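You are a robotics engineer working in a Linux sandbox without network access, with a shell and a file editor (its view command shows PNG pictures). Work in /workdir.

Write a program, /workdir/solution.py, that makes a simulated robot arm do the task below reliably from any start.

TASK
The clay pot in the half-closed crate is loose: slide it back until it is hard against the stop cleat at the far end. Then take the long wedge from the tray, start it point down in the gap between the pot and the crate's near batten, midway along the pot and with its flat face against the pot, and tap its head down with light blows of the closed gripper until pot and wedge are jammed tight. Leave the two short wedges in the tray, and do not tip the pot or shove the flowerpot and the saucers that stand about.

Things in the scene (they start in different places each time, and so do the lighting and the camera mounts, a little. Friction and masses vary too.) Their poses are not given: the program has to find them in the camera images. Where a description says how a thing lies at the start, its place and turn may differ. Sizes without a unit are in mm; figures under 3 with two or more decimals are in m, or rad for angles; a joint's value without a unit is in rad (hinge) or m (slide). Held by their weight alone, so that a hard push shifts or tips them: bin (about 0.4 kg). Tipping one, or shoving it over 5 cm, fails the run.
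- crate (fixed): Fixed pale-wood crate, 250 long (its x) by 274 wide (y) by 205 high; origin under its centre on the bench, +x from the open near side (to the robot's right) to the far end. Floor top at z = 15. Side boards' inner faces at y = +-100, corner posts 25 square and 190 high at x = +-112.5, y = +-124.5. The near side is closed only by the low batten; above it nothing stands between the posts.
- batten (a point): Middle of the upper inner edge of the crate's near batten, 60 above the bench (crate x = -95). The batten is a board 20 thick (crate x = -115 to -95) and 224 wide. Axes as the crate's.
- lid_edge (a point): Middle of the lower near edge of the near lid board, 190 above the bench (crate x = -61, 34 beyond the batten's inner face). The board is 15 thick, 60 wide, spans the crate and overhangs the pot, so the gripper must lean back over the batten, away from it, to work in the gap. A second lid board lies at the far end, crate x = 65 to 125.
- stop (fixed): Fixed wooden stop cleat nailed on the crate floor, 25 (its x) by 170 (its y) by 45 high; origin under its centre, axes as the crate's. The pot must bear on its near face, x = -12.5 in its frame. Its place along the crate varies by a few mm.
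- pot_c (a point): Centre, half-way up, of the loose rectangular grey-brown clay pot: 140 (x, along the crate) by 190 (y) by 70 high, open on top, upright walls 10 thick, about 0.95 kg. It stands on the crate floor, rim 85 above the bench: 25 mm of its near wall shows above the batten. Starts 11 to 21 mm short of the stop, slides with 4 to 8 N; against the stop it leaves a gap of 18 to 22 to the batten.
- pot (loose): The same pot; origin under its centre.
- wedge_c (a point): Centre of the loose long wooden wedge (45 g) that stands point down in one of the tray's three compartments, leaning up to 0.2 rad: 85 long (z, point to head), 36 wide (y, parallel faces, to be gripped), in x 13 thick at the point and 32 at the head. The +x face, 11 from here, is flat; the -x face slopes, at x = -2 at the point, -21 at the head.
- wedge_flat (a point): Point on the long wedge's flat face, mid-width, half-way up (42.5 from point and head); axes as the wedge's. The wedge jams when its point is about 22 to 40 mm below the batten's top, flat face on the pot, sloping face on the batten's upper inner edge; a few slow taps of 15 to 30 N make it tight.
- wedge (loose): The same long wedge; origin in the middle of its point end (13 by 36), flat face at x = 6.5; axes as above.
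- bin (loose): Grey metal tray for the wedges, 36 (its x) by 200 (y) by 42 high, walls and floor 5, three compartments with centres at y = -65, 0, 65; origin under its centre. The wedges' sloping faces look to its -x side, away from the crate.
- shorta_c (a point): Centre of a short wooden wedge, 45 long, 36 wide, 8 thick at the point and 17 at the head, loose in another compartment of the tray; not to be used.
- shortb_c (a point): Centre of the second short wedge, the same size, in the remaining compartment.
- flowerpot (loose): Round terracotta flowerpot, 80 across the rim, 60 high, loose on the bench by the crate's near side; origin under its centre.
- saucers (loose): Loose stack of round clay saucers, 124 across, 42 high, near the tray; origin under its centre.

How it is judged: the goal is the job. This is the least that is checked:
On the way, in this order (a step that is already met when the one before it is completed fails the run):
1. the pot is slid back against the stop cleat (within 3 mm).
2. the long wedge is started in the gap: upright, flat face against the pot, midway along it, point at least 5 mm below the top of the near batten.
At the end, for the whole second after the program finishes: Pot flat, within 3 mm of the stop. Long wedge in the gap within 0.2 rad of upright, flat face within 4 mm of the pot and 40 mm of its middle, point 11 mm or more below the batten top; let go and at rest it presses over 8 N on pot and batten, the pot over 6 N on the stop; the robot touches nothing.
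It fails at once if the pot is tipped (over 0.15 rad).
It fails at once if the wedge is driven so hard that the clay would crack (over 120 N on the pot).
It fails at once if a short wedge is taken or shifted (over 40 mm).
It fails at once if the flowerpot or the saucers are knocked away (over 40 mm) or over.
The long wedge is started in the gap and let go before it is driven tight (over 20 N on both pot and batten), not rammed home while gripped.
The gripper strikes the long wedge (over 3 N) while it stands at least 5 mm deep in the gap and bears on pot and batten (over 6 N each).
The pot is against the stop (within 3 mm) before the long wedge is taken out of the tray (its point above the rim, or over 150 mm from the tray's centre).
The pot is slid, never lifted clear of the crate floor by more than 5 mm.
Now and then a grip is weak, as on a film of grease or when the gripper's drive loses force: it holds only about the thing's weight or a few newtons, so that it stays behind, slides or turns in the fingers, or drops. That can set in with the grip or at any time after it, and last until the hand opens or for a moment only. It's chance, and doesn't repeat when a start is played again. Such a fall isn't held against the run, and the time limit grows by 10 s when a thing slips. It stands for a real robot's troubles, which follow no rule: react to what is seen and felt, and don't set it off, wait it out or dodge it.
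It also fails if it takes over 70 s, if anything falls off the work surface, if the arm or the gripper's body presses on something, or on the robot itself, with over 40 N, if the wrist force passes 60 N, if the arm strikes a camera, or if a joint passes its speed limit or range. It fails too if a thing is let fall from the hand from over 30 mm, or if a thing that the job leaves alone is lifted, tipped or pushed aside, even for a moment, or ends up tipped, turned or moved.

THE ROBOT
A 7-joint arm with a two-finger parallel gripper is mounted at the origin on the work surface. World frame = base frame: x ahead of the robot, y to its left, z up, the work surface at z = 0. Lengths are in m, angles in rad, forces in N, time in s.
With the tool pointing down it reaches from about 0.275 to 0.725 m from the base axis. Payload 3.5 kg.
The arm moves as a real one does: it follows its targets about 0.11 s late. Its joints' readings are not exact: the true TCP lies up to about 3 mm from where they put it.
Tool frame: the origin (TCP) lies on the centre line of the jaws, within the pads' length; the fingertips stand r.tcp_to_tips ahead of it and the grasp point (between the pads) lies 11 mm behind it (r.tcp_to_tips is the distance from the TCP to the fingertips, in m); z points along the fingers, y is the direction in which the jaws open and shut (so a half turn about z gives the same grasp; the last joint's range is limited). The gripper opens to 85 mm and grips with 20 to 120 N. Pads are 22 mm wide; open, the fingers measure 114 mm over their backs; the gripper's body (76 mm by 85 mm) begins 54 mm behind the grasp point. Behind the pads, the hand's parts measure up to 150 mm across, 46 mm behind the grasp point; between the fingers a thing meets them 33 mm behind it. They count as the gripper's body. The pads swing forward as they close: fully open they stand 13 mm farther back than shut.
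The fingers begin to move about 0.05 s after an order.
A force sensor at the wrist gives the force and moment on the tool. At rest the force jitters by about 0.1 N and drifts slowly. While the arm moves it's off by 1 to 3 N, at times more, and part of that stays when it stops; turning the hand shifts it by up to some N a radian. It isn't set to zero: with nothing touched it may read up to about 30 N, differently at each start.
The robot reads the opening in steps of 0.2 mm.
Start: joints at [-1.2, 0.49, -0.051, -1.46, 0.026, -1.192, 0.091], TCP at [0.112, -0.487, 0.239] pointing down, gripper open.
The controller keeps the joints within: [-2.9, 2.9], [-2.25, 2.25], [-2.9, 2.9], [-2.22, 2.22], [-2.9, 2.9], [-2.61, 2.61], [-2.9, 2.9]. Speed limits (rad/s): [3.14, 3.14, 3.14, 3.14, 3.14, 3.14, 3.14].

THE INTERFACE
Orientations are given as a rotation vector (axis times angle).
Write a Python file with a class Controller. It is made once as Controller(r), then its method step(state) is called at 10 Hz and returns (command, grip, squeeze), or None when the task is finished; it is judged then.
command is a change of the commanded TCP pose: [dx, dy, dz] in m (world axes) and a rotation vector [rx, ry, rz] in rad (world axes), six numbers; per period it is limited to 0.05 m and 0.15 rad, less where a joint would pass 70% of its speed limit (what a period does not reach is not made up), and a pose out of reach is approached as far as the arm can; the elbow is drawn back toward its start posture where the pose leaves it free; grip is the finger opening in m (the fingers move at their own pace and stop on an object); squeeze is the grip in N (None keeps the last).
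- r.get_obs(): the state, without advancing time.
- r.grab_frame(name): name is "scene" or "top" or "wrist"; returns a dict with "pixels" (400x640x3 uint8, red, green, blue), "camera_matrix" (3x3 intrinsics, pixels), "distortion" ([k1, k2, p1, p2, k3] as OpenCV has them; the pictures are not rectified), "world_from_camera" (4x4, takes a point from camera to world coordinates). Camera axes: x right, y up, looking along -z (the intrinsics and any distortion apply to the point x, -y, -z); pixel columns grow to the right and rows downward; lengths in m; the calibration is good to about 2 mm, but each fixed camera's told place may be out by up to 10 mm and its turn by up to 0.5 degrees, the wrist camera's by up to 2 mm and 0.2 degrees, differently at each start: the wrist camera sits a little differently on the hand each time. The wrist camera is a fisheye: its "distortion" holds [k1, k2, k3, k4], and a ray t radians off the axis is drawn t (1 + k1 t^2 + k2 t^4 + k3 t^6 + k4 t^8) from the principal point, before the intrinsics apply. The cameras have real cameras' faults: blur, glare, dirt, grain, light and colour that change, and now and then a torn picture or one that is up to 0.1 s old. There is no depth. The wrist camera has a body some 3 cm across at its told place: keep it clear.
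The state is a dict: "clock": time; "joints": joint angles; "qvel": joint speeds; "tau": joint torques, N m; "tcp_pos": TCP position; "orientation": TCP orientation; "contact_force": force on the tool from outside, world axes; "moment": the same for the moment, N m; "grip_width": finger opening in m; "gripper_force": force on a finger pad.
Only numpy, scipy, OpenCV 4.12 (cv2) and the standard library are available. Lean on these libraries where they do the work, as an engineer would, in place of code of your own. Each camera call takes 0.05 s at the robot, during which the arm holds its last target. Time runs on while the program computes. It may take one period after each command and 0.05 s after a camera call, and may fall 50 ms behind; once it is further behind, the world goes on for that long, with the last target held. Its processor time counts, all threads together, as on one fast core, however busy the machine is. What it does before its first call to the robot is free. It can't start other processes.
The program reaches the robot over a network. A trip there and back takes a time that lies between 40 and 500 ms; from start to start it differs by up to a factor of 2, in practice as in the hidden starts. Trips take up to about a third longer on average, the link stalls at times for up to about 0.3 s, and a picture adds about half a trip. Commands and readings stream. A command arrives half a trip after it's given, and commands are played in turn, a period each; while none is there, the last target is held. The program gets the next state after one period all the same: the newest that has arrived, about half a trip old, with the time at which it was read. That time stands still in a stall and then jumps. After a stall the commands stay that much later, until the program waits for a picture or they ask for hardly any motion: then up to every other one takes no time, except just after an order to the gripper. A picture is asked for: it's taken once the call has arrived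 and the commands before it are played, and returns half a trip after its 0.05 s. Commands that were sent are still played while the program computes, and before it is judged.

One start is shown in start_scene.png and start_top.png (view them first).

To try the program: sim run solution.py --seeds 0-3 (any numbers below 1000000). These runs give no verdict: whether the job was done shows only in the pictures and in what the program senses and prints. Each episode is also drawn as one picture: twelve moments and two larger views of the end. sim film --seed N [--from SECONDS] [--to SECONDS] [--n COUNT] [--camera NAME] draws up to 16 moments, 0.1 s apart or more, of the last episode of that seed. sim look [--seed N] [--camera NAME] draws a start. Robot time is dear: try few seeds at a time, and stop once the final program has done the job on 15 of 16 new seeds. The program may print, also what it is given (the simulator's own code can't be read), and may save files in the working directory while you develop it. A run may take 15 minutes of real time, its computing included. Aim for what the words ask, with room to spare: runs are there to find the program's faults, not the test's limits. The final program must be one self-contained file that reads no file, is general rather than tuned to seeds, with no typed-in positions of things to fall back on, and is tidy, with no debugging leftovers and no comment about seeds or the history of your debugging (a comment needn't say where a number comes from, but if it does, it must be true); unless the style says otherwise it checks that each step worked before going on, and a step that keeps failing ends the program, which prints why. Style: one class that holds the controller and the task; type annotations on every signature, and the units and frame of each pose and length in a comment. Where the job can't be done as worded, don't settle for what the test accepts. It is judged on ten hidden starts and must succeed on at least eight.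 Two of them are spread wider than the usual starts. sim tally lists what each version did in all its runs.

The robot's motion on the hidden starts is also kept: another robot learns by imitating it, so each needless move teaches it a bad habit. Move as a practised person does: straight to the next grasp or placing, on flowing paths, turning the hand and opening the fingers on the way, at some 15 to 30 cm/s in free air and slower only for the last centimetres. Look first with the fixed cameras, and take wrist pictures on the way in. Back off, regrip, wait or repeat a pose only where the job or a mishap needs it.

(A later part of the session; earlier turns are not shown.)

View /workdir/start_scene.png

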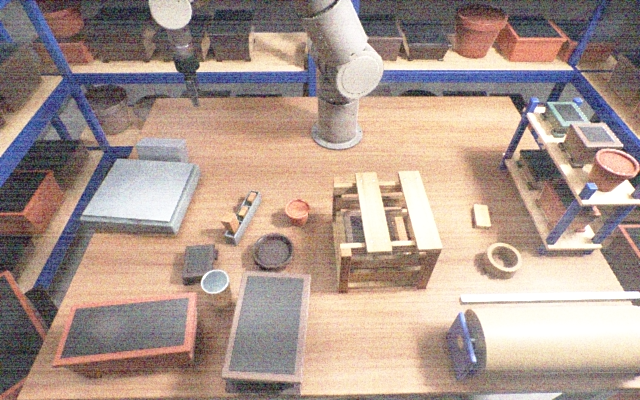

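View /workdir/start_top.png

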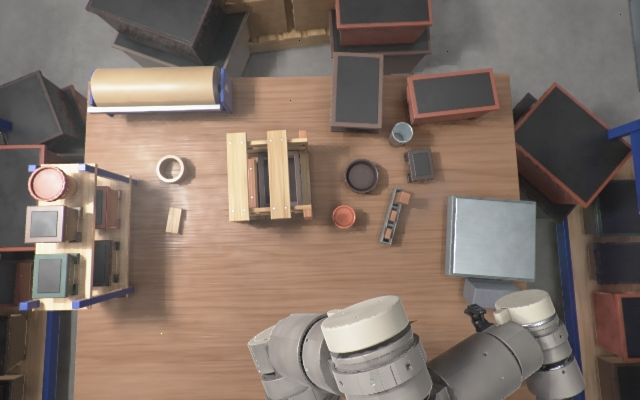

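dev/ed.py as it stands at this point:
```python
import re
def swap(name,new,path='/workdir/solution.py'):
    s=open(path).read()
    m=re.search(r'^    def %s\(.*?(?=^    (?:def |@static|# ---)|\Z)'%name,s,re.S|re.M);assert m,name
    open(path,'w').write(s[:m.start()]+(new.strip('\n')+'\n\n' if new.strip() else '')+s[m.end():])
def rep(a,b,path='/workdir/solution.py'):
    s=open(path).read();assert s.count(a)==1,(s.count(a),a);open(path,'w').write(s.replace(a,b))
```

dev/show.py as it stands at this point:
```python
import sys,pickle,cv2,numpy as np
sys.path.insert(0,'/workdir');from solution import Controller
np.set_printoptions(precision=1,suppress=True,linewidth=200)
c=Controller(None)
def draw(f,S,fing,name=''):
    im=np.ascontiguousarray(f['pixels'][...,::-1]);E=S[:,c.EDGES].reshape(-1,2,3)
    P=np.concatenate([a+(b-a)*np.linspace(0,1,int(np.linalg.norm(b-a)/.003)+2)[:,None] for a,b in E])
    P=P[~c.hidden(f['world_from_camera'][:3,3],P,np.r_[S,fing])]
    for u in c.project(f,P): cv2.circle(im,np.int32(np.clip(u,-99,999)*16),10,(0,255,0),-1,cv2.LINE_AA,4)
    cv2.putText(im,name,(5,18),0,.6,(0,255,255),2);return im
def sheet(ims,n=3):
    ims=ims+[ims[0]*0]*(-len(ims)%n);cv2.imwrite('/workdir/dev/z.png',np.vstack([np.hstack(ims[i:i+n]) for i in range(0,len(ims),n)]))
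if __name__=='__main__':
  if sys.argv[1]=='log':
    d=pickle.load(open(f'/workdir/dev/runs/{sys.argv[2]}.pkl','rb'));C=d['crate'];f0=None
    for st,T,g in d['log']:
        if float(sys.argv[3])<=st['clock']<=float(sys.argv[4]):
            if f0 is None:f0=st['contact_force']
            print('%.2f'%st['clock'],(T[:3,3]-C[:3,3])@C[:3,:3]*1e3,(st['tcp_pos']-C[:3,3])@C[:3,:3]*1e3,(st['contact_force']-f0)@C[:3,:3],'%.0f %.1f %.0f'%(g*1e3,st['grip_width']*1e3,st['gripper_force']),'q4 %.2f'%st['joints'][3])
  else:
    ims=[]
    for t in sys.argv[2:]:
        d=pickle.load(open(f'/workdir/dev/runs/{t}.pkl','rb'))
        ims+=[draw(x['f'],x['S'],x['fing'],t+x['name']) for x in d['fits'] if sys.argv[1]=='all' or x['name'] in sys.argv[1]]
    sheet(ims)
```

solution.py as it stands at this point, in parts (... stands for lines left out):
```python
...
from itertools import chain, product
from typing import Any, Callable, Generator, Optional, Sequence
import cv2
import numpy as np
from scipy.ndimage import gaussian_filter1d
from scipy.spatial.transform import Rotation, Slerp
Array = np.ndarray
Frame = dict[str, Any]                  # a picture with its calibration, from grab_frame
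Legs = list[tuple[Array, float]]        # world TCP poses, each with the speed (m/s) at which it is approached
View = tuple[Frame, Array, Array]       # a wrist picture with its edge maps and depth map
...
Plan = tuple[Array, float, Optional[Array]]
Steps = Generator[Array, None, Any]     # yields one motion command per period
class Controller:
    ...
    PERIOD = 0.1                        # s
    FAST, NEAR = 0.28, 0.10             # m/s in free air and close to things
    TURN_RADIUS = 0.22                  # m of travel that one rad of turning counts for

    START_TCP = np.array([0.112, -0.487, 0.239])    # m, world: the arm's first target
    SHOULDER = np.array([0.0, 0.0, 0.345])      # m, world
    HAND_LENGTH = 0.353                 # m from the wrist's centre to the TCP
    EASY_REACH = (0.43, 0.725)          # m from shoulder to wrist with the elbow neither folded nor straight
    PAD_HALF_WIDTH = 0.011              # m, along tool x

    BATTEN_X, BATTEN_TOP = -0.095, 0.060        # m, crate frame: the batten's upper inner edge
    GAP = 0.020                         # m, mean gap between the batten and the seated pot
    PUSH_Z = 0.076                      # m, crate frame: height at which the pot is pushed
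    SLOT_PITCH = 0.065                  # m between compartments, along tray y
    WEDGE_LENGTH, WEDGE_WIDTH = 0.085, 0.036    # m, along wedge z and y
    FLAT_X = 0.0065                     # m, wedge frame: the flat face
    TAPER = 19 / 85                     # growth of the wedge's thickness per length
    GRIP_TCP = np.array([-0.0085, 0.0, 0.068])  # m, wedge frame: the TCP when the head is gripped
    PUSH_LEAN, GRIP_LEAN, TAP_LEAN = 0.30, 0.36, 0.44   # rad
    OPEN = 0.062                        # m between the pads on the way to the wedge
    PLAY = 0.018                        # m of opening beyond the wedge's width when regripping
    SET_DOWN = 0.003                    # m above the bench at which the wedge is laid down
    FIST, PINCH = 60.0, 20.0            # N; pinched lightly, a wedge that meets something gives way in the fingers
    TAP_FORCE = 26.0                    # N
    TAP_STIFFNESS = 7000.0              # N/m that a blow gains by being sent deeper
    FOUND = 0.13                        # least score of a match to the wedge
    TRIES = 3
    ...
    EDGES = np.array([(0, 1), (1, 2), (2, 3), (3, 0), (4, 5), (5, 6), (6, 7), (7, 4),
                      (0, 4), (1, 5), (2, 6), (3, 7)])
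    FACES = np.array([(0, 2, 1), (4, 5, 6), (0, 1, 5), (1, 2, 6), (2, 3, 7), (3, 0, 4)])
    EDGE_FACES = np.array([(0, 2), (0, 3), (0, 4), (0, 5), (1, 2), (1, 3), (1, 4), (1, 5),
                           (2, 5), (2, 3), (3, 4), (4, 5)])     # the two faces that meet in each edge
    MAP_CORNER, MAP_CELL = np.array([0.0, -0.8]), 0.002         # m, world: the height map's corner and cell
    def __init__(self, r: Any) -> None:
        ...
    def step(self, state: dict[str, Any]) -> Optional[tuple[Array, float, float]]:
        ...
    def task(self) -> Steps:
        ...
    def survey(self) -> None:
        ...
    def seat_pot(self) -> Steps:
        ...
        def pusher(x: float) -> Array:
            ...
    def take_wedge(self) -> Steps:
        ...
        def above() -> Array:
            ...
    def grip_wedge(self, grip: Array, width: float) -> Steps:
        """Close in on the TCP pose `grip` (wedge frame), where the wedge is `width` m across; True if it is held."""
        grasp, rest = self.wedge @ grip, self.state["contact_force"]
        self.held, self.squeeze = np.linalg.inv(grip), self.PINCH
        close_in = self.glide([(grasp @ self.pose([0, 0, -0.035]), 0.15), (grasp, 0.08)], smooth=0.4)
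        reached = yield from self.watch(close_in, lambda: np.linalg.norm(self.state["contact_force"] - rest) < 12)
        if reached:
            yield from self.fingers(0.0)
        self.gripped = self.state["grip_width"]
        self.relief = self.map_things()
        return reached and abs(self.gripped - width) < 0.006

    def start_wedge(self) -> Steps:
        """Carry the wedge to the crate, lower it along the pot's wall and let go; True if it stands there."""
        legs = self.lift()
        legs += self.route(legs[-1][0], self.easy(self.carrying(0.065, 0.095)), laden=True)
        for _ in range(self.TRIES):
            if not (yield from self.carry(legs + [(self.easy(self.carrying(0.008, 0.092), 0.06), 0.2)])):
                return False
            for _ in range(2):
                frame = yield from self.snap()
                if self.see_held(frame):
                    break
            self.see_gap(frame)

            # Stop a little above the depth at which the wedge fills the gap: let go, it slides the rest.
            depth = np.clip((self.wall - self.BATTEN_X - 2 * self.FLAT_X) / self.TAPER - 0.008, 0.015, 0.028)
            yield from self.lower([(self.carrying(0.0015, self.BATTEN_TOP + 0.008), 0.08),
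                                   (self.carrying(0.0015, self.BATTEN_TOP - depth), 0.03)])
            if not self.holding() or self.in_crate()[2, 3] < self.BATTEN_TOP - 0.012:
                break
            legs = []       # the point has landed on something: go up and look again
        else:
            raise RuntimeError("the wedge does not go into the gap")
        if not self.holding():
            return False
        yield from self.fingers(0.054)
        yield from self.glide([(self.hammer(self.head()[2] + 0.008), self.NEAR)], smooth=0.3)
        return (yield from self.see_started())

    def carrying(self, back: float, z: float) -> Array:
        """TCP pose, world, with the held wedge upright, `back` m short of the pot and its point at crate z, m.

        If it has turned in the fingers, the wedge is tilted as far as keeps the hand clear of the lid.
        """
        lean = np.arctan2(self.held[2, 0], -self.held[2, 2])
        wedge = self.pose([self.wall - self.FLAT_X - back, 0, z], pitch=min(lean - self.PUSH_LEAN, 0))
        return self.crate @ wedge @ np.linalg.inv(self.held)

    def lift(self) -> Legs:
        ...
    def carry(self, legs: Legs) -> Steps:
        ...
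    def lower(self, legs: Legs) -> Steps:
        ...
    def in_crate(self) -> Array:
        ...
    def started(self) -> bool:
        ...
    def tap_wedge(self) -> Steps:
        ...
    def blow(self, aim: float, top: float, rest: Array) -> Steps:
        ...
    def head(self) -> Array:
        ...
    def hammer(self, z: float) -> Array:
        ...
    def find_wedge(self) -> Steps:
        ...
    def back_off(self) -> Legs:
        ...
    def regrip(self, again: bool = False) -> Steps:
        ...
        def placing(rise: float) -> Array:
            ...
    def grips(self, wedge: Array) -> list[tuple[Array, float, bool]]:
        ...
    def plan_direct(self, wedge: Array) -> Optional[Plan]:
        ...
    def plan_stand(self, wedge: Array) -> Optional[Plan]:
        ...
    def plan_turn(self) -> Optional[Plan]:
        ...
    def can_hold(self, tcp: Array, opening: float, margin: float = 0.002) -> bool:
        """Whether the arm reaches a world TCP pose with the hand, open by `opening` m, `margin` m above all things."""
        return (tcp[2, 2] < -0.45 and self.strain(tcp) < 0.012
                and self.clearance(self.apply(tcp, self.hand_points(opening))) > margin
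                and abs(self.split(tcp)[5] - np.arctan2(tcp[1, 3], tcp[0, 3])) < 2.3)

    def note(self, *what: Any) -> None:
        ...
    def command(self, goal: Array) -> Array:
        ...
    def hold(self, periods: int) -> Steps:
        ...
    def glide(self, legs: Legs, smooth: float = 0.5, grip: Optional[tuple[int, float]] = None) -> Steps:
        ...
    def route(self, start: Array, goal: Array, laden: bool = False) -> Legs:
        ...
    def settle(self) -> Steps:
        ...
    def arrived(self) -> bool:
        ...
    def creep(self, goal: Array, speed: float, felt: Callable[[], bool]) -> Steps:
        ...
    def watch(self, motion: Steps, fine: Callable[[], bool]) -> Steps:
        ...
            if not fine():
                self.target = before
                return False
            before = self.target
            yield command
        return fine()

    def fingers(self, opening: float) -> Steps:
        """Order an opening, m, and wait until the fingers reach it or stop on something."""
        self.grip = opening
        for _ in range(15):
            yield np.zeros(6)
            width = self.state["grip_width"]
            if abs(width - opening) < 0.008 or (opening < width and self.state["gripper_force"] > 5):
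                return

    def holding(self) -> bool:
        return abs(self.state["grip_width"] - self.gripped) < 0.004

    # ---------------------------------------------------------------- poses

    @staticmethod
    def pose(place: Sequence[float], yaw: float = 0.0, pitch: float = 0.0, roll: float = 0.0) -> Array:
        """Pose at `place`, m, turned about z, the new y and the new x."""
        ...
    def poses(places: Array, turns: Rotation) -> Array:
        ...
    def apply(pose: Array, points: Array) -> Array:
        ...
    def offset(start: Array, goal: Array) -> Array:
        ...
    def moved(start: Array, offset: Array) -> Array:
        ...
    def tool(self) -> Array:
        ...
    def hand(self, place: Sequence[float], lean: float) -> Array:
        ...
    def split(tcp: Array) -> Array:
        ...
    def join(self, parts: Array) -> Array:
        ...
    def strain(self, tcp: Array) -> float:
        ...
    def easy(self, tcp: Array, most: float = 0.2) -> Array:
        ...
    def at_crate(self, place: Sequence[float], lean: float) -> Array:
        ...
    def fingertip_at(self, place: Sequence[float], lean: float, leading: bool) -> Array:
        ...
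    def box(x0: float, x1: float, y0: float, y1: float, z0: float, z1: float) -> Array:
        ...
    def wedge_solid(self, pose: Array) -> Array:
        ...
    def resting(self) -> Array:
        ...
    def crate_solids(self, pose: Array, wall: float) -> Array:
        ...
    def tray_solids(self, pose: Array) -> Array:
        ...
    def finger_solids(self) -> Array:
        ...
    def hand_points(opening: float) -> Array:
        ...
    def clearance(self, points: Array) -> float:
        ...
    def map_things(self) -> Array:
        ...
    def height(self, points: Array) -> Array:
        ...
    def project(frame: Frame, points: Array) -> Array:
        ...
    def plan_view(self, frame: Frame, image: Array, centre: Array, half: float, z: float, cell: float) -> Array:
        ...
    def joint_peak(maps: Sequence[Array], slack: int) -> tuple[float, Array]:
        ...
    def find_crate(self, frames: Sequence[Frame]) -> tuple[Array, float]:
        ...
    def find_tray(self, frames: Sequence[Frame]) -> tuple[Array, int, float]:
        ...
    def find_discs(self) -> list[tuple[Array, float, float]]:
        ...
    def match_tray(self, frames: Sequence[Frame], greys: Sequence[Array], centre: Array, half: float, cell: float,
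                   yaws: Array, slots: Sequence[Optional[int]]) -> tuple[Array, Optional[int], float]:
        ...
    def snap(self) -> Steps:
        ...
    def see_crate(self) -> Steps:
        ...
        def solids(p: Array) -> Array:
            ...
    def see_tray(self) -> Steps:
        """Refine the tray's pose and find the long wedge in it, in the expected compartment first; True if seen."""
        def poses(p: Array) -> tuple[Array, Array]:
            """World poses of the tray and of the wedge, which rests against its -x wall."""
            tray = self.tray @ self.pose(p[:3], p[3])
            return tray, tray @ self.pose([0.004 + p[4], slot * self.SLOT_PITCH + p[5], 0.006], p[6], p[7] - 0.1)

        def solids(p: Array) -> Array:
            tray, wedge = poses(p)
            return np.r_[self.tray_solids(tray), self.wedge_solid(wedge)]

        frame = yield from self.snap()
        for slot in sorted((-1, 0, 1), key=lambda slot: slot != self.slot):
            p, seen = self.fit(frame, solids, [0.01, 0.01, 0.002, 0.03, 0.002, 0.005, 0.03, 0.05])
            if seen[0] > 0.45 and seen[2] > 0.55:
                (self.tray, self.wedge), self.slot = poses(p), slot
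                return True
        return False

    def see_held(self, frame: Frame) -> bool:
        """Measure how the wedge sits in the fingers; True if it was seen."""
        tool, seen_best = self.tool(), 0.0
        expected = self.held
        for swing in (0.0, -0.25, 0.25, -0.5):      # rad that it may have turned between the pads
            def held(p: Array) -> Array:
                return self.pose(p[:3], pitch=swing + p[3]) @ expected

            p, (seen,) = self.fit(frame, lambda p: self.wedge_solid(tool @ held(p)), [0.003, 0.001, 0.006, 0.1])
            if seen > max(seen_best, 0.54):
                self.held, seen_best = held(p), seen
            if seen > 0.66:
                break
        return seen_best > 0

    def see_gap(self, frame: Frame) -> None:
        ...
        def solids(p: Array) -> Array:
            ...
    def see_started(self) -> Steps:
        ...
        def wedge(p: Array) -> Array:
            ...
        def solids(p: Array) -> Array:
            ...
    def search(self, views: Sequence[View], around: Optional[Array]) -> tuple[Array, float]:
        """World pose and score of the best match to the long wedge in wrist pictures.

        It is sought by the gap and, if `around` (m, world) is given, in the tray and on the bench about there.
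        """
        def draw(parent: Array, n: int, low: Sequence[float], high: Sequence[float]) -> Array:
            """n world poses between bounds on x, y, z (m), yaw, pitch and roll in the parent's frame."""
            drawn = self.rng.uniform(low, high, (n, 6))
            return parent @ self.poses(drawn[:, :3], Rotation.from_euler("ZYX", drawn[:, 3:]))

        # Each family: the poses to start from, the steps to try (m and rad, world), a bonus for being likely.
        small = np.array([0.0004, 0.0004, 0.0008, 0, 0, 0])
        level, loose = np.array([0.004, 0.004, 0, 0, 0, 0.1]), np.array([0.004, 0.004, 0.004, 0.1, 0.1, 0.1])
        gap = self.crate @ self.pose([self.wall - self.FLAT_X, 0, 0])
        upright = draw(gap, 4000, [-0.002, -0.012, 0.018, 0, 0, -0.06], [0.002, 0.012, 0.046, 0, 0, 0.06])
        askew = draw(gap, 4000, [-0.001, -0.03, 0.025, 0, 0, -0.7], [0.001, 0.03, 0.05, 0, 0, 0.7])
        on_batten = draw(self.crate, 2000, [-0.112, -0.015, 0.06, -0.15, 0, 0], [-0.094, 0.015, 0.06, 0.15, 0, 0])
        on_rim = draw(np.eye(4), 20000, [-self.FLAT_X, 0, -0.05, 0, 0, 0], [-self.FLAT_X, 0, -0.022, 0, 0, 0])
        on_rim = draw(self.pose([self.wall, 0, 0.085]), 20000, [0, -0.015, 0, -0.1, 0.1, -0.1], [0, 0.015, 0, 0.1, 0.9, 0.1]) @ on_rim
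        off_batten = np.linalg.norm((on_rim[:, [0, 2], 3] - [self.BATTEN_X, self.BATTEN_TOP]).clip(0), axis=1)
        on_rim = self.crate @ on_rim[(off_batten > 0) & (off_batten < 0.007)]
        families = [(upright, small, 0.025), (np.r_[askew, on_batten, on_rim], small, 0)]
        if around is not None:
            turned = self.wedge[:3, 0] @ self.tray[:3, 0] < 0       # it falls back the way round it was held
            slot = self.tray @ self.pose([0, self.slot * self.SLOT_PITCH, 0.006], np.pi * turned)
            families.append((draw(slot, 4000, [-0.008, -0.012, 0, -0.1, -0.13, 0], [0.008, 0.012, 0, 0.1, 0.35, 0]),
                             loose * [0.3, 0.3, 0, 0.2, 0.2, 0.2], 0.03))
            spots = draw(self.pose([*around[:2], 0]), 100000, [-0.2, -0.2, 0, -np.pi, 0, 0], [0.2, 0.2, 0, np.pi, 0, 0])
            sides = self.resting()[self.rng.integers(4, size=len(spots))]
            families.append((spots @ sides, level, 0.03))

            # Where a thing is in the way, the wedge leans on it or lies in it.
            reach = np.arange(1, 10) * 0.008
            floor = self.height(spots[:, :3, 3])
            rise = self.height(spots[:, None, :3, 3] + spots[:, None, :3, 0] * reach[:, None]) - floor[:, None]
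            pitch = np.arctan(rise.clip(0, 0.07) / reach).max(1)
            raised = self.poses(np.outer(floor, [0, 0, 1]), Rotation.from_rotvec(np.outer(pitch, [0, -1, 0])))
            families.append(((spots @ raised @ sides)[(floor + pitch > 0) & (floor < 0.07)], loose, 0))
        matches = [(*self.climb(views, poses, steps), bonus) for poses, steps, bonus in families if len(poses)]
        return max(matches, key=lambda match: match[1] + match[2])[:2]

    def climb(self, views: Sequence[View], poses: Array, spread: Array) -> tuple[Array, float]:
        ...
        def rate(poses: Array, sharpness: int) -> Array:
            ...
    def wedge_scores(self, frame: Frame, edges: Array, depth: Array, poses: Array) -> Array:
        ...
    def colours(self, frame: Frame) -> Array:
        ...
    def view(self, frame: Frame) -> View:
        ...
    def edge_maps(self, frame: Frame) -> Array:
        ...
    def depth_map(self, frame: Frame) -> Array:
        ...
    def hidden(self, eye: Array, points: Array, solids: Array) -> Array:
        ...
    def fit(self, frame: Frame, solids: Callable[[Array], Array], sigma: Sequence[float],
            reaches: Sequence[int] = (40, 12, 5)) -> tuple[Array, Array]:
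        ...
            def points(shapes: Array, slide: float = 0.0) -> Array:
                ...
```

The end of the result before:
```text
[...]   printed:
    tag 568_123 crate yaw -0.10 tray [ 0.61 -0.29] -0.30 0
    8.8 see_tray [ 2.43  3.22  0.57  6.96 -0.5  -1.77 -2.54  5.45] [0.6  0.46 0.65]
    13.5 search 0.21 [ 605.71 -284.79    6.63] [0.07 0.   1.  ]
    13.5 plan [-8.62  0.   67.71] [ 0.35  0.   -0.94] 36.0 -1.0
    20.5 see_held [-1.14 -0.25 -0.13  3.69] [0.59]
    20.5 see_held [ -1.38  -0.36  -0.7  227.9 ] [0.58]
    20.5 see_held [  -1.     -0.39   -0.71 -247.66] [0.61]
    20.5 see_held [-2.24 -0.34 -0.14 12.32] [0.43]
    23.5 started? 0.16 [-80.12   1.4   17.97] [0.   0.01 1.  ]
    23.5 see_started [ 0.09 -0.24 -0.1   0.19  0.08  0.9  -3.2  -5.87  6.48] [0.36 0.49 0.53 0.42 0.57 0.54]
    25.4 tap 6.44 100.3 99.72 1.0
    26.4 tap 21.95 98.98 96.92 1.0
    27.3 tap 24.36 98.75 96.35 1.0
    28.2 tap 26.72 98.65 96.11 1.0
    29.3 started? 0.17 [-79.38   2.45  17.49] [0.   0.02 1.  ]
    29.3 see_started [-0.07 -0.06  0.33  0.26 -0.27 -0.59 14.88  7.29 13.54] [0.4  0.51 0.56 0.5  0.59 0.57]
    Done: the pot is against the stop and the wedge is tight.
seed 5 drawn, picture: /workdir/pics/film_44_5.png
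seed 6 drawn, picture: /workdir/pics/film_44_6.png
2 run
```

```bash
cd /workdir/dev; cat > p9.py <<'E'
from ed import *
swap('fingers','''
    def fingers(self, opening: float) -> Steps:
        """Order an opening, m, and wait until the fingers reach it or stop on something."""
        self.grip, first = opening, self.state["grip_width"]
        for _ in range(15):
            before = self.state
            yield np.zeros(6)
            width = self.state["grip_width"]
            still = self.state["clock"] > before["clock"] and abs(width - before["grip_width"]) < 0.0005
            if abs(width - opening) < 0.008 or (width < first - 0.003 and (still or self.state["gripper_force"] > 15)):
                return
''')
swap('easy','''
    def easy(self, tcp: Array, most: float = 0.2, strain: float = 0.0) -> Array:
        """A world TCP pose, tilted sideways by up to `most` to bring it within `strain` m of easy reach."""
        for tilt in np.linspace(0, most, 11):
            best = min((tcp @ self.pose([0, 0, 0], roll=side * tilt) for side in (-1, 1)), key=self.strain)
            if self.strain(best) <= strain:
                break
        return best
''')
rep("self.strain(tcp) < 0.012","self.strain(tcp) < self.STRAIN")
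rep("    PAD_HALF_WIDTH =","    STRAIN = 0.012                      # m beyond that which will do for slow moves\n    PAD_HALF_WIDTH =")
rep("        return self.crate @ wedge @ np.linalg.inv(self.held)\n","        return self.easy(self.crate @ wedge @ np.linalg.inv(self.held), 0.08, self.STRAIN)\n")
rep("(self.easy(self.carrying(0.008, 0.092), 0.06), 0.2)","(self.carrying(0.008, 0.092), 0.2)")
rep("grasp, rest = self.wedge @ grip, self.state","grasp, rest = self.easy(self.wedge @ grip, 0.1, self.STRAIN), self.state")
rep("0.018, 0, 0, -0.06], [0.002, 0.012, 0.046, 0, 0, 0.06])","0.016, 0, 0, -0.09], [0.002, 0.012, 0.046, 0, 0, 0.09])")
rep('''        for slot in sorted((-1, 0, 1), key=lambda slot: slot != self.slot):
            p, seen = self.fit(frame, solids, [0.01, 0.01, 0.002, 0.03, 0.002, 0.005, 0.03, 0.05])
            if seen[0] > 0.45 and seen[2] > 0.55:
                (self.tray, self.wedge), self.slot = poses(p), slot
                return True
        return False
''','''        best, found = 0.5, None
        for slot in sorted((-1, 0, 1), key=lambda slot: slot != self.slot):
            p, (wall, _, wedge) = self.fit(frame, solids, [0.01, 0.01, 0.002, 0.03, 0.002, 0.005, 0.03, 0.05])
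            if wall > 0.45 and wedge > best:
                best, found = wedge, (*poses(p), slot)
            if best > self.CLEAR:
                break
        if found:
            self.tray, self.wedge, self.slot = found
        return bool(found)
''')
rep("if seen > 0.66:","if seen > self.CLEAR:")
rep("    FOUND =","    CLEAR = 0.65                        # edge fit good enough to try no other\n    FOUND =")
E
python3 p9.py; cat > t5.py <<'E'
from show import *
import glob
oc=c.climb;L=[]
def cl(*a):
    r=oc(*a);L.append(r[1]);return r
c.climb=cl
for t in ('538_231','568_123','649_101','524_234','669_87'):
    d=pickle.load(open(f'runs/{t}.pkl','rb'));c.crate,c.tray,c.wall=d['crate'],d['tray'],d['wall'];c.first_frames=d['frames'][0];c.first_middle=(c.crate+c.tray)[:2,3]/2;c.relief=c.map_things()
    for f,st in d['snaps']:
        c.state=st;p=np.linalg.solve(c.crate,np.r_[st['tcp_pos'],1])
        if p[0]>-.15: L.clear();c.search([c.view(f)],None);print(t,'%.1f'%st['clock'],p[:3]*1e3,round(st['grip_width']*1e3),np.array(L)*100)
E
python3 t5.py; cat ../solution.py | sed -n 1,420p
```

```text
538_231 3.8 [-144.2   -0.7  150.3] 0 [ 6.6 13.9]
538_231 13.3 [-100.2    0.5  159.3] 36 [ 9.7 18.2]
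538_231 15.7 [-87.8  -0.4 145.6] 54 [ 4.9 11.8]
538_231 16.1 [-87.6  -0.4 145.8] 54 [ 5.4 11.6]
538_231 17.8 [-77.6  29.4 226.3] 85 [ 9.7 13.8]
538_231 18.9 [-127.6  -30.   224.7] 85 [ 4.8 11.4]
538_231 29.1 [-102.4    0.5  155.3] 36 [11.4 15.4]
538_231 32.5 [-86.3   1.1 150.1] 54 [14.6 16.4]
538_231 36.8 [-110.5   -0.2  160.3] 0 [18.3 17.8]
568_123 3.6 [-144.1    5.1  148. ] 0 [4.4 9.9]
568_123 20.5 [-94.9   0.7 159.8] 35 [11.7 14.5]
568_123 23.5 [-82.3   0.  137.4] 54 [16.1 17.1]
568_123 29.3 [-110.8    0.3  160.1] 0 [17.4 12.1]
649_101 3.6 [-134.7  -12.8  148.2] 0 [ 6.1 12. ]
649_101 12.5 [-98.4   0.4 159.6] 35 [ 8.1 17.8]
649_101 15.4 [-85.5   0.1 146.6] 54 [19.5 19.2]
649_101 22.0 [-110.1    0.2  160.2] 0 [18.1 15.8]
524_234 3.7 [-136.    -9.5  148.9] 0 [ 8.9 11.7]
524_234 13.8 [-94.9  -0.6 158.6] 35 [ 7.1 12.8]
524_234 16.6 [-82.   -0.1 137.5] 54 [19.1 14.1]
524_234 22.2 [-110.1    0.2  160.2] 0 [19.2 13.5]
669_87 3.7 [-129.4   -0.7  147.1] 0 [10.2 12.4]
669_87 12.6 [-96.6   0.1 160.1] 35 [11.6 15.4]
669_87 15.5 [-83.4   0.6 137.6] 54 [19.4 19.4]
669_87 23.3 [-109.7   -0.   160.2] 0 [18.5 17.9]
"""Slide the clay pot against its stop, start the long wedge in the gap and tap it tight."""
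from itertools import chain, product
from typing import Any, Callable, Generator, Optional, Sequence

import cv2
import numpy as np
from scipy.ndimage import gaussian_filter1d
from scipy.spatial.transform import Rotation, Slerp

Array = np.ndarray
Frame = dict[str, Any]                  # a picture with its calibration, from grab_frame
Legs = list[tuple[Array, float]]        # world TCP poses, each with the speed (m/s) at which it is approached
View = tuple[Frame, Array, Array]       # a wrist picture with its edge maps and depth map
# The TCP's pose in the wedge frame, the width gripped (m), and the wedge's new world pose (None: the gap).
Plan = tuple[Array, float, Optional[Array]]
Steps = Generator[Array, None, Any]     # yields one motion command per period


class Controller:
    """The controller and the task.

    Lengths are in m, angles in rad, forces in N and times in s unless a comment says otherwise.
    A pose is a 4x4 matrix; a solid is an 8x3 array of corners (lower four, then upper four).
    The hand's lean is its tilt back from the vertical, toward -x of the crate, tray or wedge.
    """

    PERIOD = 0.1                        # s
    FAST, NEAR = 0.28, 0.10             # m/s in free air and close to things
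    TURN_RADIUS = 0.22                  # m of travel that one rad of turning counts for

    START_TCP = np.array([0.112, -0.487, 0.239])    # m, world: the arm's first target
    SHOULDER = np.array([0.0, 0.0, 0.345])      # m, world
    HAND_LENGTH = 0.353                 # m from the wrist's centre to the TCP
    EASY_REACH = (0.43, 0.725)          # m from shoulder to wrist with the elbow neither folded nor straight
    STRAIN = 0.012                      # m beyond that which will do for slow moves
    PAD_HALF_WIDTH = 0.011              # m, along tool x

    BATTEN_X, BATTEN_TOP = -0.095, 0.060        # m, crate frame: the batten's upper inner edge
    GAP = 0.020                         # m, mean gap between the batten and the seated pot
    PUSH_Z = 0.076                      # m, crate frame: height at which the pot is pushed
    SLOT_PITCH = 0.065                  # m between compartments, along tray y
    WEDGE_LENGTH, WEDGE_WIDTH = 0.085, 0.036    # m, along wedge z and y
    FLAT_X = 0.0065                     # m, wedge frame: the flat face
    TAPER = 19 / 85                     # growth of the wedge's thickness per length
    GRIP_TCP = np.array([-0.0085, 0.0, 0.068])  # m, wedge frame: the TCP when the head is gripped

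    PUSH_LEAN, GRIP_LEAN, TAP_LEAN = 0.30, 0.36, 0.44   # rad
    OPEN = 0.062                        # m between the pads on the way to the wedge
    PLAY = 0.018                        # m of opening beyond the wedge's width when regripping
    SET_DOWN = 0.003                    # m above the bench at which the wedge is laid down
    FIST, PINCH = 60.0, 20.0            # N; pinched lightly, a wedge that meets something gives way in the fingers
    TAP_FORCE = 26.0                    # N
    TAP_STIFFNESS = 7000.0              # N/m that a blow gains by being sent deeper
    CLEAR = 0.65                        # edge fit good enough to try no other
    FOUND = 0.13                        # least score of a match to the wedge
    TRIES = 3

    # Corner indices of a solid's edges, and of three corners of each face (anticlockwise from outside).
    EDGES = np.array([(0, 1), (1, 2), (2, 3), (3, 0), (4, 5), (5, 6), (6, 7), (7, 4),
                      (0, 4), (1, 5), (2, 6), (3, 7)])
    FACES = np.array([(0, 2, 1), (4, 5, 6), (0, 1, 5), (1, 2, 6), (2, 3, 7), (3, 0, 4)])
    EDGE_FACES = np.array([(0, 2), (0, 3), (0, 4), (0, 5), (1, 2), (1, 3), (1, 4), (1, 5),
                           (2, 5), (2, 3), (3, 4), (4, 5)])     # the two faces that meet in each edge
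    MAP_CORNER, MAP_CELL = np.array([0.0, -0.8]), 0.002         # m, world: the height map's corner and cell

    def __init__(self, r: Any) -> None:
        cv2.setNumThreads(1)
        self.robot = r
        self.rng = np.random.default_rng(0)
        self.state: dict[str, Any] = {}
        self.target = np.eye(4)         # commanded TCP pose, world
        self.grip = 0.0                 # commanded opening, m
        self.squeeze = self.FIST        # N
        self.crate = np.eye(4)          # crate pose, world
        self.tray = np.eye(4)           # tray pose, world
        self.slot = 0                   # the long wedge's compartment: -1, 0 or 1 along tray y
        self.wall = self.BATTEN_X + self.GAP    # m, crate x of the seated pot's near wall
        self.wedge = np.eye(4)          # long wedge's pose when last seen at rest, world
        self.held = np.eye(4)           # long wedge's pose in the tool frame while gripped
        self.gripped = 0.0              # the opening, m, at which the fingers met the wedge
        self.first_frames: list[Frame] = []     # the fixed cameras' pictures of the untouched bench
        self.first_middle = np.zeros(2)         # m, world x and y: midway from crate to tray as they showed it
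        self.relief = np.zeros((1, 1))          # height map of the known things, m
        self.script = self.task()

    def step(self, state: dict[str, Any]) -> Optional[tuple[Array, float, float]]:
        self.state = state
        try:
            command = next(self.script)
        except StopIteration:
            return None
        except RuntimeError as why:
            print(f"Stopped: {why}.")
            return None
        return command, self.grip, self.squeeze

    # ---------------------------------------------------------------- the task

    def task(self) -> Steps:
        self.target = self.tool()
        self.target[:3, 3] = self.START_TCP
        self.survey()
        yield from self.seat_pot()
        gripped = yield from self.take_wedge()
        for _ in range(2 * self.TRIES):
            if gripped and (yield from self.start_wedge()):
                break
            yield from self.find_wedge()
            if self.started():
                yield from self.glide(self.route(self.target, self.at_crate([-0.120, 0, 0.165], self.TAP_LEAN))
                                      + [(self.hammer(self.head()[2] + 0.008), self.NEAR)])
                if (yield from self.see_started()):
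                    break
            gripped = yield from self.regrip()
        else:
            raise RuntimeError("the wedge could not be started in the gap")
        yield from self.tap_wedge()
        print("Done: the pot is against the stop and the wedge is tight.")

    def survey(self) -> None:
        """Find the crate, the tray and the long wedge's compartment with the fixed cameras."""
        for _ in range(self.TRIES):
            frames = [self.robot.grab_frame(name) for name in ("top", "scene")]
            self.crate, crate_score = self.find_crate(frames)
            self.tray, self.slot, tray_score = self.find_tray(frames)
            if crate_score > 0.45 and tray_score > 0.55:
                self.first_frames, self.first_middle = frames, (self.crate + self.tray)[:2, 3] / 2
                return
        raise RuntimeError("the fixed cameras do not show the crate and the tray")

    def seat_pot(self) -> Steps:
        """Push the pot's near wall with the closed fingertips until the stop is felt."""
        def pusher(x: float) -> Array:
            """TCP pose, world, with the fingertips' leading edge at crate x, m."""
            return self.fingertip_at([x, 0, self.PUSH_Z], self.PUSH_LEAN, leading=True)

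        yield from self.glide([(self.at_crate([-0.140, 0, 0.150], self.PUSH_LEAN), self.FAST)])
        yield from self.see_crate()
        rest, ahead = self.state["contact_force"], self.crate[:3, 0]
        yield from self.glide([(pusher(self.BATTEN_X - 0.012), 0.15), (pusher(self.wall - 0.002), 0.04)], smooth=0.3)
        felt = yield from self.creep(pusher(self.wall + 0.014), 0.012,
                                     lambda: (rest - self.state["contact_force"]) @ ahead > 12)
        edge = self.tool() @ [-self.PAD_HALF_WIDTH, 0, self.robot.tcp_to_tips, 1]
        self.wall = float(np.linalg.solve(self.crate, edge)[0])
        if not felt or abs(self.wall - self.BATTEN_X - self.GAP) > 0.007:
            raise RuntimeError("the pot does not come to rest against the stop")

    def take_wedge(self) -> Steps:
        """Leave the crate, look at the long wedge on the way in and grip its head; True if it is held."""
        def above() -> Array:
            """TCP pose, world, from which the wedge is seen between the fingers."""
            return self.easy(self.tray @ self.hand([-0.038, self.slot * self.SLOT_PITCH, 0.138], 0.44))

        yield from self.glide([(self.at_crate([-0.105, 0, 0.088], self.PUSH_LEAN), self.NEAR),
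                               (self.at_crate([-0.135, 0, 0.150], self.PUSH_LEAN), 0.2),
                               (above(), self.FAST)], grip=(2, self.OPEN))
        for _ in range(self.TRIES):
            slot = self.slot
            seen = yield from self.see_tray()
            if self.slot != slot:
                yield from self.glide([(above(), self.FAST)])
            elif seen:
                return (yield from self.grip_wedge(self.hand(self.GRIP_TCP, self.GRIP_LEAN), self.WEDGE_WIDTH))
        raise RuntimeError("the wrist camera does not show the long wedge in the tray")

    def grip_wedge(self, grip: Array, width: float) -> Steps:
        """Close in on the TCP pose `grip` (wedge frame), where the wedge is `width` m across; True if it is held."""
        grasp, rest = self.easy(self.wedge @ grip, 0.1, self.STRAIN), self.state["contact_force"]
        self.held, self.squeeze = np.linalg.inv(grip), self.PINCH
        close_in = self.glide([(grasp @ self.pose([0, 0, -0.035]), 0.15), (grasp, 0.08)], smooth=0.4)
        reached = yield from self.watch(close_in, lambda: np.linalg.norm(self.state["contact_force"] - rest) < 12)
        if reached:
            yield from self.fingers(0.0)
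        self.gripped = self.state["grip_width"]
        self.relief = self.map_things()
        return reached and abs(self.gripped - width) < 0.006

    def start_wedge(self) -> Steps:
        """Carry the wedge to the crate, lower it along the pot's wall and let go; True if it stands there."""
        legs = self.lift()
        legs += self.route(legs[-1][0], self.easy(self.carrying(0.065, 0.095)), laden=True)
        for _ in range(self.TRIES):
            if not (yield from self.carry(legs + [(self.carrying(0.008, 0.092), 0.2)])):
                return False
            for _ in range(2):
                frame = yield from self.snap()
                if self.see_held(frame):
                    break
            self.see_gap(frame)

            # Stop a little above the depth at which the wedge fills the gap: let go, it slides the rest.
            depth = np.clip((self.wall - self.BATTEN_X - 2 * self.FLAT_X) / self.TAPER - 0.008, 0.015, 0.028)
            yield from self.lower([(self.carrying(0.0015, self.BATTEN_TOP + 0.008), 0.08),
                                   (self.carrying(0.0015, self.BATTEN_TOP - depth), 0.03)])
            if not self.holding() or self.in_crate()[2, 3] < self.BATTEN_TOP - 0.012:
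                break
            legs = []       # the point has landed on something: go up and look again
        else:
            raise RuntimeError("the wedge does not go into the gap")
        if not self.holding():
            return False
        yield from self.fingers(0.054)
        yield from self.glide([(self.hammer(self.head()[2] + 0.008), self.NEAR)], smooth=0.3)
        return (yield from self.see_started())

    def carrying(self, back: float, z: float) -> Array:
        """TCP pose, world, with the held wedge upright, `back` m short of the pot and its point at crate z, m.

        If it has turned in the fingers, the wedge is tilted as far as keeps the hand clear of the lid.
        """
        lean = np.arctan2(self.held[2, 0], -self.held[2, 2])
        wedge = self.pose([self.wall - self.FLAT_X - back, 0, z], pitch=min(lean - self.PUSH_LEAN, 0))
        return self.easy(self.crate @ wedge @ np.linalg.inv(self.held), 0.08, self.STRAIN)

    def lift(self) -> Legs:
        """Legs that draw the gripped wedge out of its place and raise it above the things on the bench."""
        up = self.wedge[:3, 2] if self.wedge[2, 2] > 0.9 else np.array([0.0, 0.0, 1.0])
        rise = 0.100 - min(self.wedge[2, 3], 0.06)
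        return [(self.pose(up * rise * 0.6) @ self.target, 0.15), (self.easy(self.pose(up * rise) @ self.target), 0.2)]

    def carry(self, legs: Legs) -> Steps:
        """Move with the wedge; True if it is still in the fingers."""
        yield from self.watch(self.glide(legs), self.holding)
        self.wedge = self.tool() @ self.held
        return self.holding()

    def lower(self, legs: Legs) -> Steps:
        """Move with the wedge until it meets something underneath."""
        rest = self.state["contact_force"]
        done = yield from self.watch(self.glide(legs, smooth=0.3),
                                     lambda: self.holding() and (self.state["contact_force"] - rest)[2] < 5)
        if not done:
            yield self.command(self.tool())
        self.wedge = self.target @ self.held

    def in_crate(self) -> Array:
        """The wedge's pose in the crate frame."""
        return np.linalg.solve(self.crate, self.wedge)

    def started(self) -> bool:
        """Whether the wedge stands upright in the gap, flat face on the pot and midway along it."""
        wedge = self.in_crate()
        x, y, z = wedge[:3, 3]
        return bool(abs(x + self.FLAT_X - self.wall) < 0.005 and abs(y) < 0.025 and z < self.BATTEN_TOP - 0.012
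                    and Rotation.from_matrix(wedge[:3, :3]).magnitude() < 0.15)

    def tap_wedge(self) -> Steps:
        """Tap the head with the closed fingertips until a full blow no longer sinks it."""
        self.squeeze = self.FIST
        yield from self.fingers(0.0)
        rest = self.state["contact_force"]
        level = self.head()[2]          # m, crate z of the head
        aim = level - 0.004             # m, crate z to which the blow is sent
        firm = 0
        for _ in range(12):
            force, lowest, all_felt = yield from self.blow(aim, level + 0.008, rest)
            self.note("tap", force, lowest * 1e3, aim * 1e3, all_felt)
            sunk, level = level - lowest, min(lowest, level) if force < 5 else lowest
            firm += force > 15
            if firm >= 3 and force > 0.85 * self.TAP_FORCE and sunk < 0.0005:
                break
            if all_felt or force > self.TAP_FORCE:
                aim -= np.clip((self.TAP_FORCE - force) / self.TAP_STIFFNESS, -0.002, 0.0028)
            if aim < self.WEDGE_LENGTH + 0.008:
                raise RuntimeError("the wedge goes down to the crate's floor without tightening")
        else:
            raise RuntimeError("the wedge does not tighten")
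        yield from self.glide([(self.at_crate([-0.110, 0, 0.160], self.TAP_LEAN), 0.15)])
        if not (yield from self.see_started()):
            raise RuntimeError("the wedge does not stand in the gap after the blows")

    def blow(self, aim: float, top: float, rest: Array) -> Steps:
        """Strike down to crate z = `aim` and rise to `top` (m); `rest` is the force read with nothing touched.

        Returns the peak force, the lowest crate z reached, and whether the readings caught the stroke's bottom.
        """
        force, heights = 0.0, {}        # heights by the clock of their reading
        zero = self.hammer(0.0)[2, 3]
        yield from self.glide([(self.hammer(aim), 0.05)], smooth=0.15)
        for command in chain(self.hold(1), self.glide([(self.hammer(top), 0.08)], smooth=0.15), self.hold(8)):
            height = heights[self.state["clock"]] = self.state["tcp_pos"][2] - zero
            force, lowest = max(force, (self.state["contact_force"] - rest)[2]), min(heights.values())
            if len(heights) > 2 and not command.any() and lowest < min(top - 0.005, height - 0.0005):
                break
            yield command
        return force, lowest, sum(height < lowest + 0.0005 for height in heights.values()) > 1

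    def head(self) -> Array:
        """The spot to strike on the wedge's head, m, crate frame."""
        return np.linalg.solve(self.crate, self.wedge @ [self.FLAT_X - 0.014, 0, self.WEDGE_LENGTH, 1])[:3]

    def hammer(self, z: float) -> Array:
        """TCP pose, world, with the fingertips' lower edge over the wedge's head at crate z, m."""
        return self.fingertip_at([*self.head()[:2], z], self.TAP_LEAN, leading=False)

    # ---------------------------------------------------------------- after a slip

    def find_wedge(self) -> Steps:
        """Look for the wedge from above: where it was last known, then before and behind that along its way."""
        way = self.crate[:3, 3] - self.tray[:3, 3]
        yaw = np.arctan2(self.crate[1, 0], self.crate[0, 0])
        last = self.wedge[:3, 3] * [1, 1, 0]
        for shift in (0.0, -0.13, 0.13):
            around = last + shift * way / np.linalg.norm(way)
            views = []
            for place in ([0.01, 0.03, 0.225], [-0.04, -0.03, 0.225]):
                look = self.easy(self.pose(around, yaw) @ self.hand(place, 0.0))
                legs = self.back_off()
                yield from self.glide(legs + self.route(legs[-1][0] if legs else self.target, look), grip=(len(legs), 0.085))
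                views.append(self.view((yield from self.snap())))
            self.wedge, score = self.search(views, around)
            self.note("search", score, self.wedge[:3, 3] * 1e3, self.wedge[2, :3])
            if score > self.FOUND:
                return
        raise RuntimeError("the wedge has slipped and cannot be found")

    def back_off(self) -> Legs:
        """A leg back along the fingers, if the hand is down among the things."""
        return [(self.easy(self.target @ self.pose([0, 0, -0.06])), 0.15)] if self.target[2, 3] < 0.15 else []

    def regrip(self, again: bool = False) -> Steps:
        """Pick the wedge up; True if it is now held for the gap, else it has been put down in a better way."""
        plan = self.plan_direct(self.wedge) or self.plan_stand(self.wedge) or self.plan_turn()
        if plan is None:
            raise RuntimeError("the wedge has slipped and lies where the hand cannot take it")
        grip, width, place = plan
        self.note("plan", grip[:3, 3] * 1e3, grip[:3, 2], width * 1e3, -1 if place is None else place[:3, 3] * 1e3)
        legs = self.back_off()
        above = self.easy(self.wedge @ grip @ self.pose([0, 0, -0.07]))
        yield from self.glide(legs + self.route(legs[-1][0] if legs else self.target, above), grip=(len(legs), width + self.PLAY))
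        yield from self.hold(2)
        yield from self.settle()
        if not (yield from self.grip_wedge(grip, width)):
            return False
        if place is None:
            return True

        def placing(rise: float) -> Array:
            """TCP pose, world, with the wedge `rise` m above its new place."""
            return self.pose([0, 0, rise]) @ place @ np.linalg.inv(self.held)

        legs = self.lift()
        if (yield from self.carry(legs + self.route(legs[-1][0], placing(0.06), laden=True))):
            self.see_held((yield from self.snap()))
            yield from self.lower([(placing(0.03), self.NEAR), (placing(0.0), 0.04)])
            yield from self.fingers(width + self.PLAY)
            if place[2, 2] < 0.5 and np.linalg.norm((self.wedge - place)[:3, 3]) < 0.005 and not again:
                self.wedge = self.pose([0, 0, -self.SET_DOWN]) @ place      # laid on the bench, it stays put
                return (yield from self.regrip(again=True))
        return False

    def grips(self, wedge: Array) -> list[tuple[Array, float, bool]]:
        """The grips that can be taken on the wedge at a world pose, the most upright first.

        Each is the TCP's pose in the wedge frame, the width gripped (m), and whether it suits the gap.
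        """
        grips = []
        between_faces = self.pose([-0.008, 0, 0.071], pitch=-self.TAPER / 2) @ self.pose([0, 0, 0], np.pi / 2)
        for lean, side, flip in product((0.1, 0.36, 0.5, 0.65, 0.8, 0.95, 1.25, 1.57), (1, -1), (0.0, np.pi)):
            to_tcp = self.pose([0, 0, 0.011], flip)         # from the grasp point
            for x in (-0.0125, -0.018, -0.006, 0.002):      # m, wedge x of the grasp point
                grips.append((self.hand([x, 0, 0.078 if lean < 0.6 else 0.072], side * lean) @ to_tcp, self.WEDGE_WIDTH,
                              0.3 < side * lean < 1.0 and not flip and x < -0.01))
            grips.append((between_faces @ self.hand([-0.006 * side, 0, 0], side * lean) @ to_tcp, 0.030, False))
        for side, flip, z in product((1, -1), (0.0, np.pi), (0.055, 0.035)):   # lower down, only to move it
            to_tcp, slope = self.pose([0, 0, 0.011], flip), (0.071 - z) * self.TAPER / 2
            grips.append((self.hand([-0.004 - 0.01 * side, 0, z], side * 1.57) @ to_tcp, self.WEDGE_WIDTH, False))
            grips.append((between_faces @ self.hand([-0.006 * side, 0, z - 0.071], side * 1.57) @ to_tcp, 0.030 - 2 * slope, False))
        grips.sort(key=lambda grip: (wedge @ grip[0])[2, 2] + 10 * abs(grip[0][0, 3] + 0.0085))
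        back, up = self.pose([0, 0, -0.07]), self.pose([0, 0, 0.04])
        return [(grip, width, suits) for grip, width, suits in grips
                if self.can_hold(wedge @ grip, width + self.PLAY)
                and all(self.can_hold(self.easy(tcp), width + self.PLAY) for tcp in (wedge @ grip @ back, up @ wedge @ grip))]

    def plan_direct(self, wedge: Array) -> Optional[Plan]:
        """How to take the wedge from a world pose straight to the gap."""
        in_gap = self.crate @ self.pose([self.wall - self.FLAT_X - 0.002, 0, 0.045])
        plans = [(grip, width, None) for grip, width, suits in self.grips(wedge)
                 if suits and self.can_hold(in_gap @ grip, width, -0.002)]
        return min(plans, key=lambda plan: (wedge @ plan[0])[2, 2] + 2 * plan[0][2, 2], default=None)

    def plan_stand(self, wedge: Array) -> Optional[Plan]:
        """How to take the wedge from a world pose and stand it in its compartment, for `plan_direct`."""
        grips = self.grips(wedge)
        for roll, yaw in product((0.0, 0.25, -0.25), (0.0, np.pi)):
            slot = self.tray @ self.pose([0, self.slot * self.SLOT_PITCH, 0], yaw)
            place = slot @ self.pose([0.002, 0, 0.022], roll=roll)
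            plans = [(grip, width, place) for grip, width, _ in grips
                     if self.strain(place @ grip) < 0 and self.can_hold(place @ grip, width + self.PLAY)]
            if plans and self.plan_direct(slot @ self.pose([0.004, 0, 0.006], pitch=-0.1)):
                return min(plans, key=lambda plan: (wedge @ plan[0])[2, 2] + (place @ plan[0])[2, 2])
        return None

    def plan_turn(self) -> Optional[Plan]:
        """How to lay the wedge on a free spot between tray and crate, turned so that the other plans work."""
        grips = self.grips(self.wedge)
        ends = [np.arctan2(place[1], place[0]) for place in (self.tray[:, 3], self.crate @ [-0.125, 0, 0, 1])]
        for radius, share, yaw in product((0.46, 0.52, 0.58), (0.5, 0.25, 0.75, 0.0, 1.0), (-1.6, 1.6, -1.1, 1.1, -2.1, 2.1)):
            spot = self.pose([0, 0, 0], np.interp(share, [0, 1], ends)) @ self.pose([radius, 0, self.SET_DOWN], yaw)
            for place in spot @ self.pose([-self.WEDGE_LENGTH / 2, 0, 0]) @ self.resting():
                room = self.apply(place, self.box(-35, 15, -28, 28, -10, 95))
                if self.height(np.linspace(room[:4], room[4:], 5)).any():
                    continue
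                for grip, width, _ in grips:
                    if self.can_hold(place @ grip, width + self.PLAY):
                        if self.plan_direct(place) or self.plan_stand(place):
                            return grip, width, place
                        break
        return None

    def can_hold(self, tcp: Array, opening: float, margin: float = 0.002) -> bool:
        """Whether the arm reaches a world TCP pose with the hand, open by `opening` m, `margin` m above all things."""
        return (tcp[2, 2] < -0.45 and self.strain(tcp) < self.STRAIN
                and self.clearance(self.apply(tcp, self.hand_points(opening))) > margin
                and abs(self.split(tcp)[5] - np.arctan2(tcp[1, 3], tcp[0, 3])) < 2.3)

    def note(self, *what: Any) -> None:
        pass

    # ---------------------------------------------------------------- motion
```

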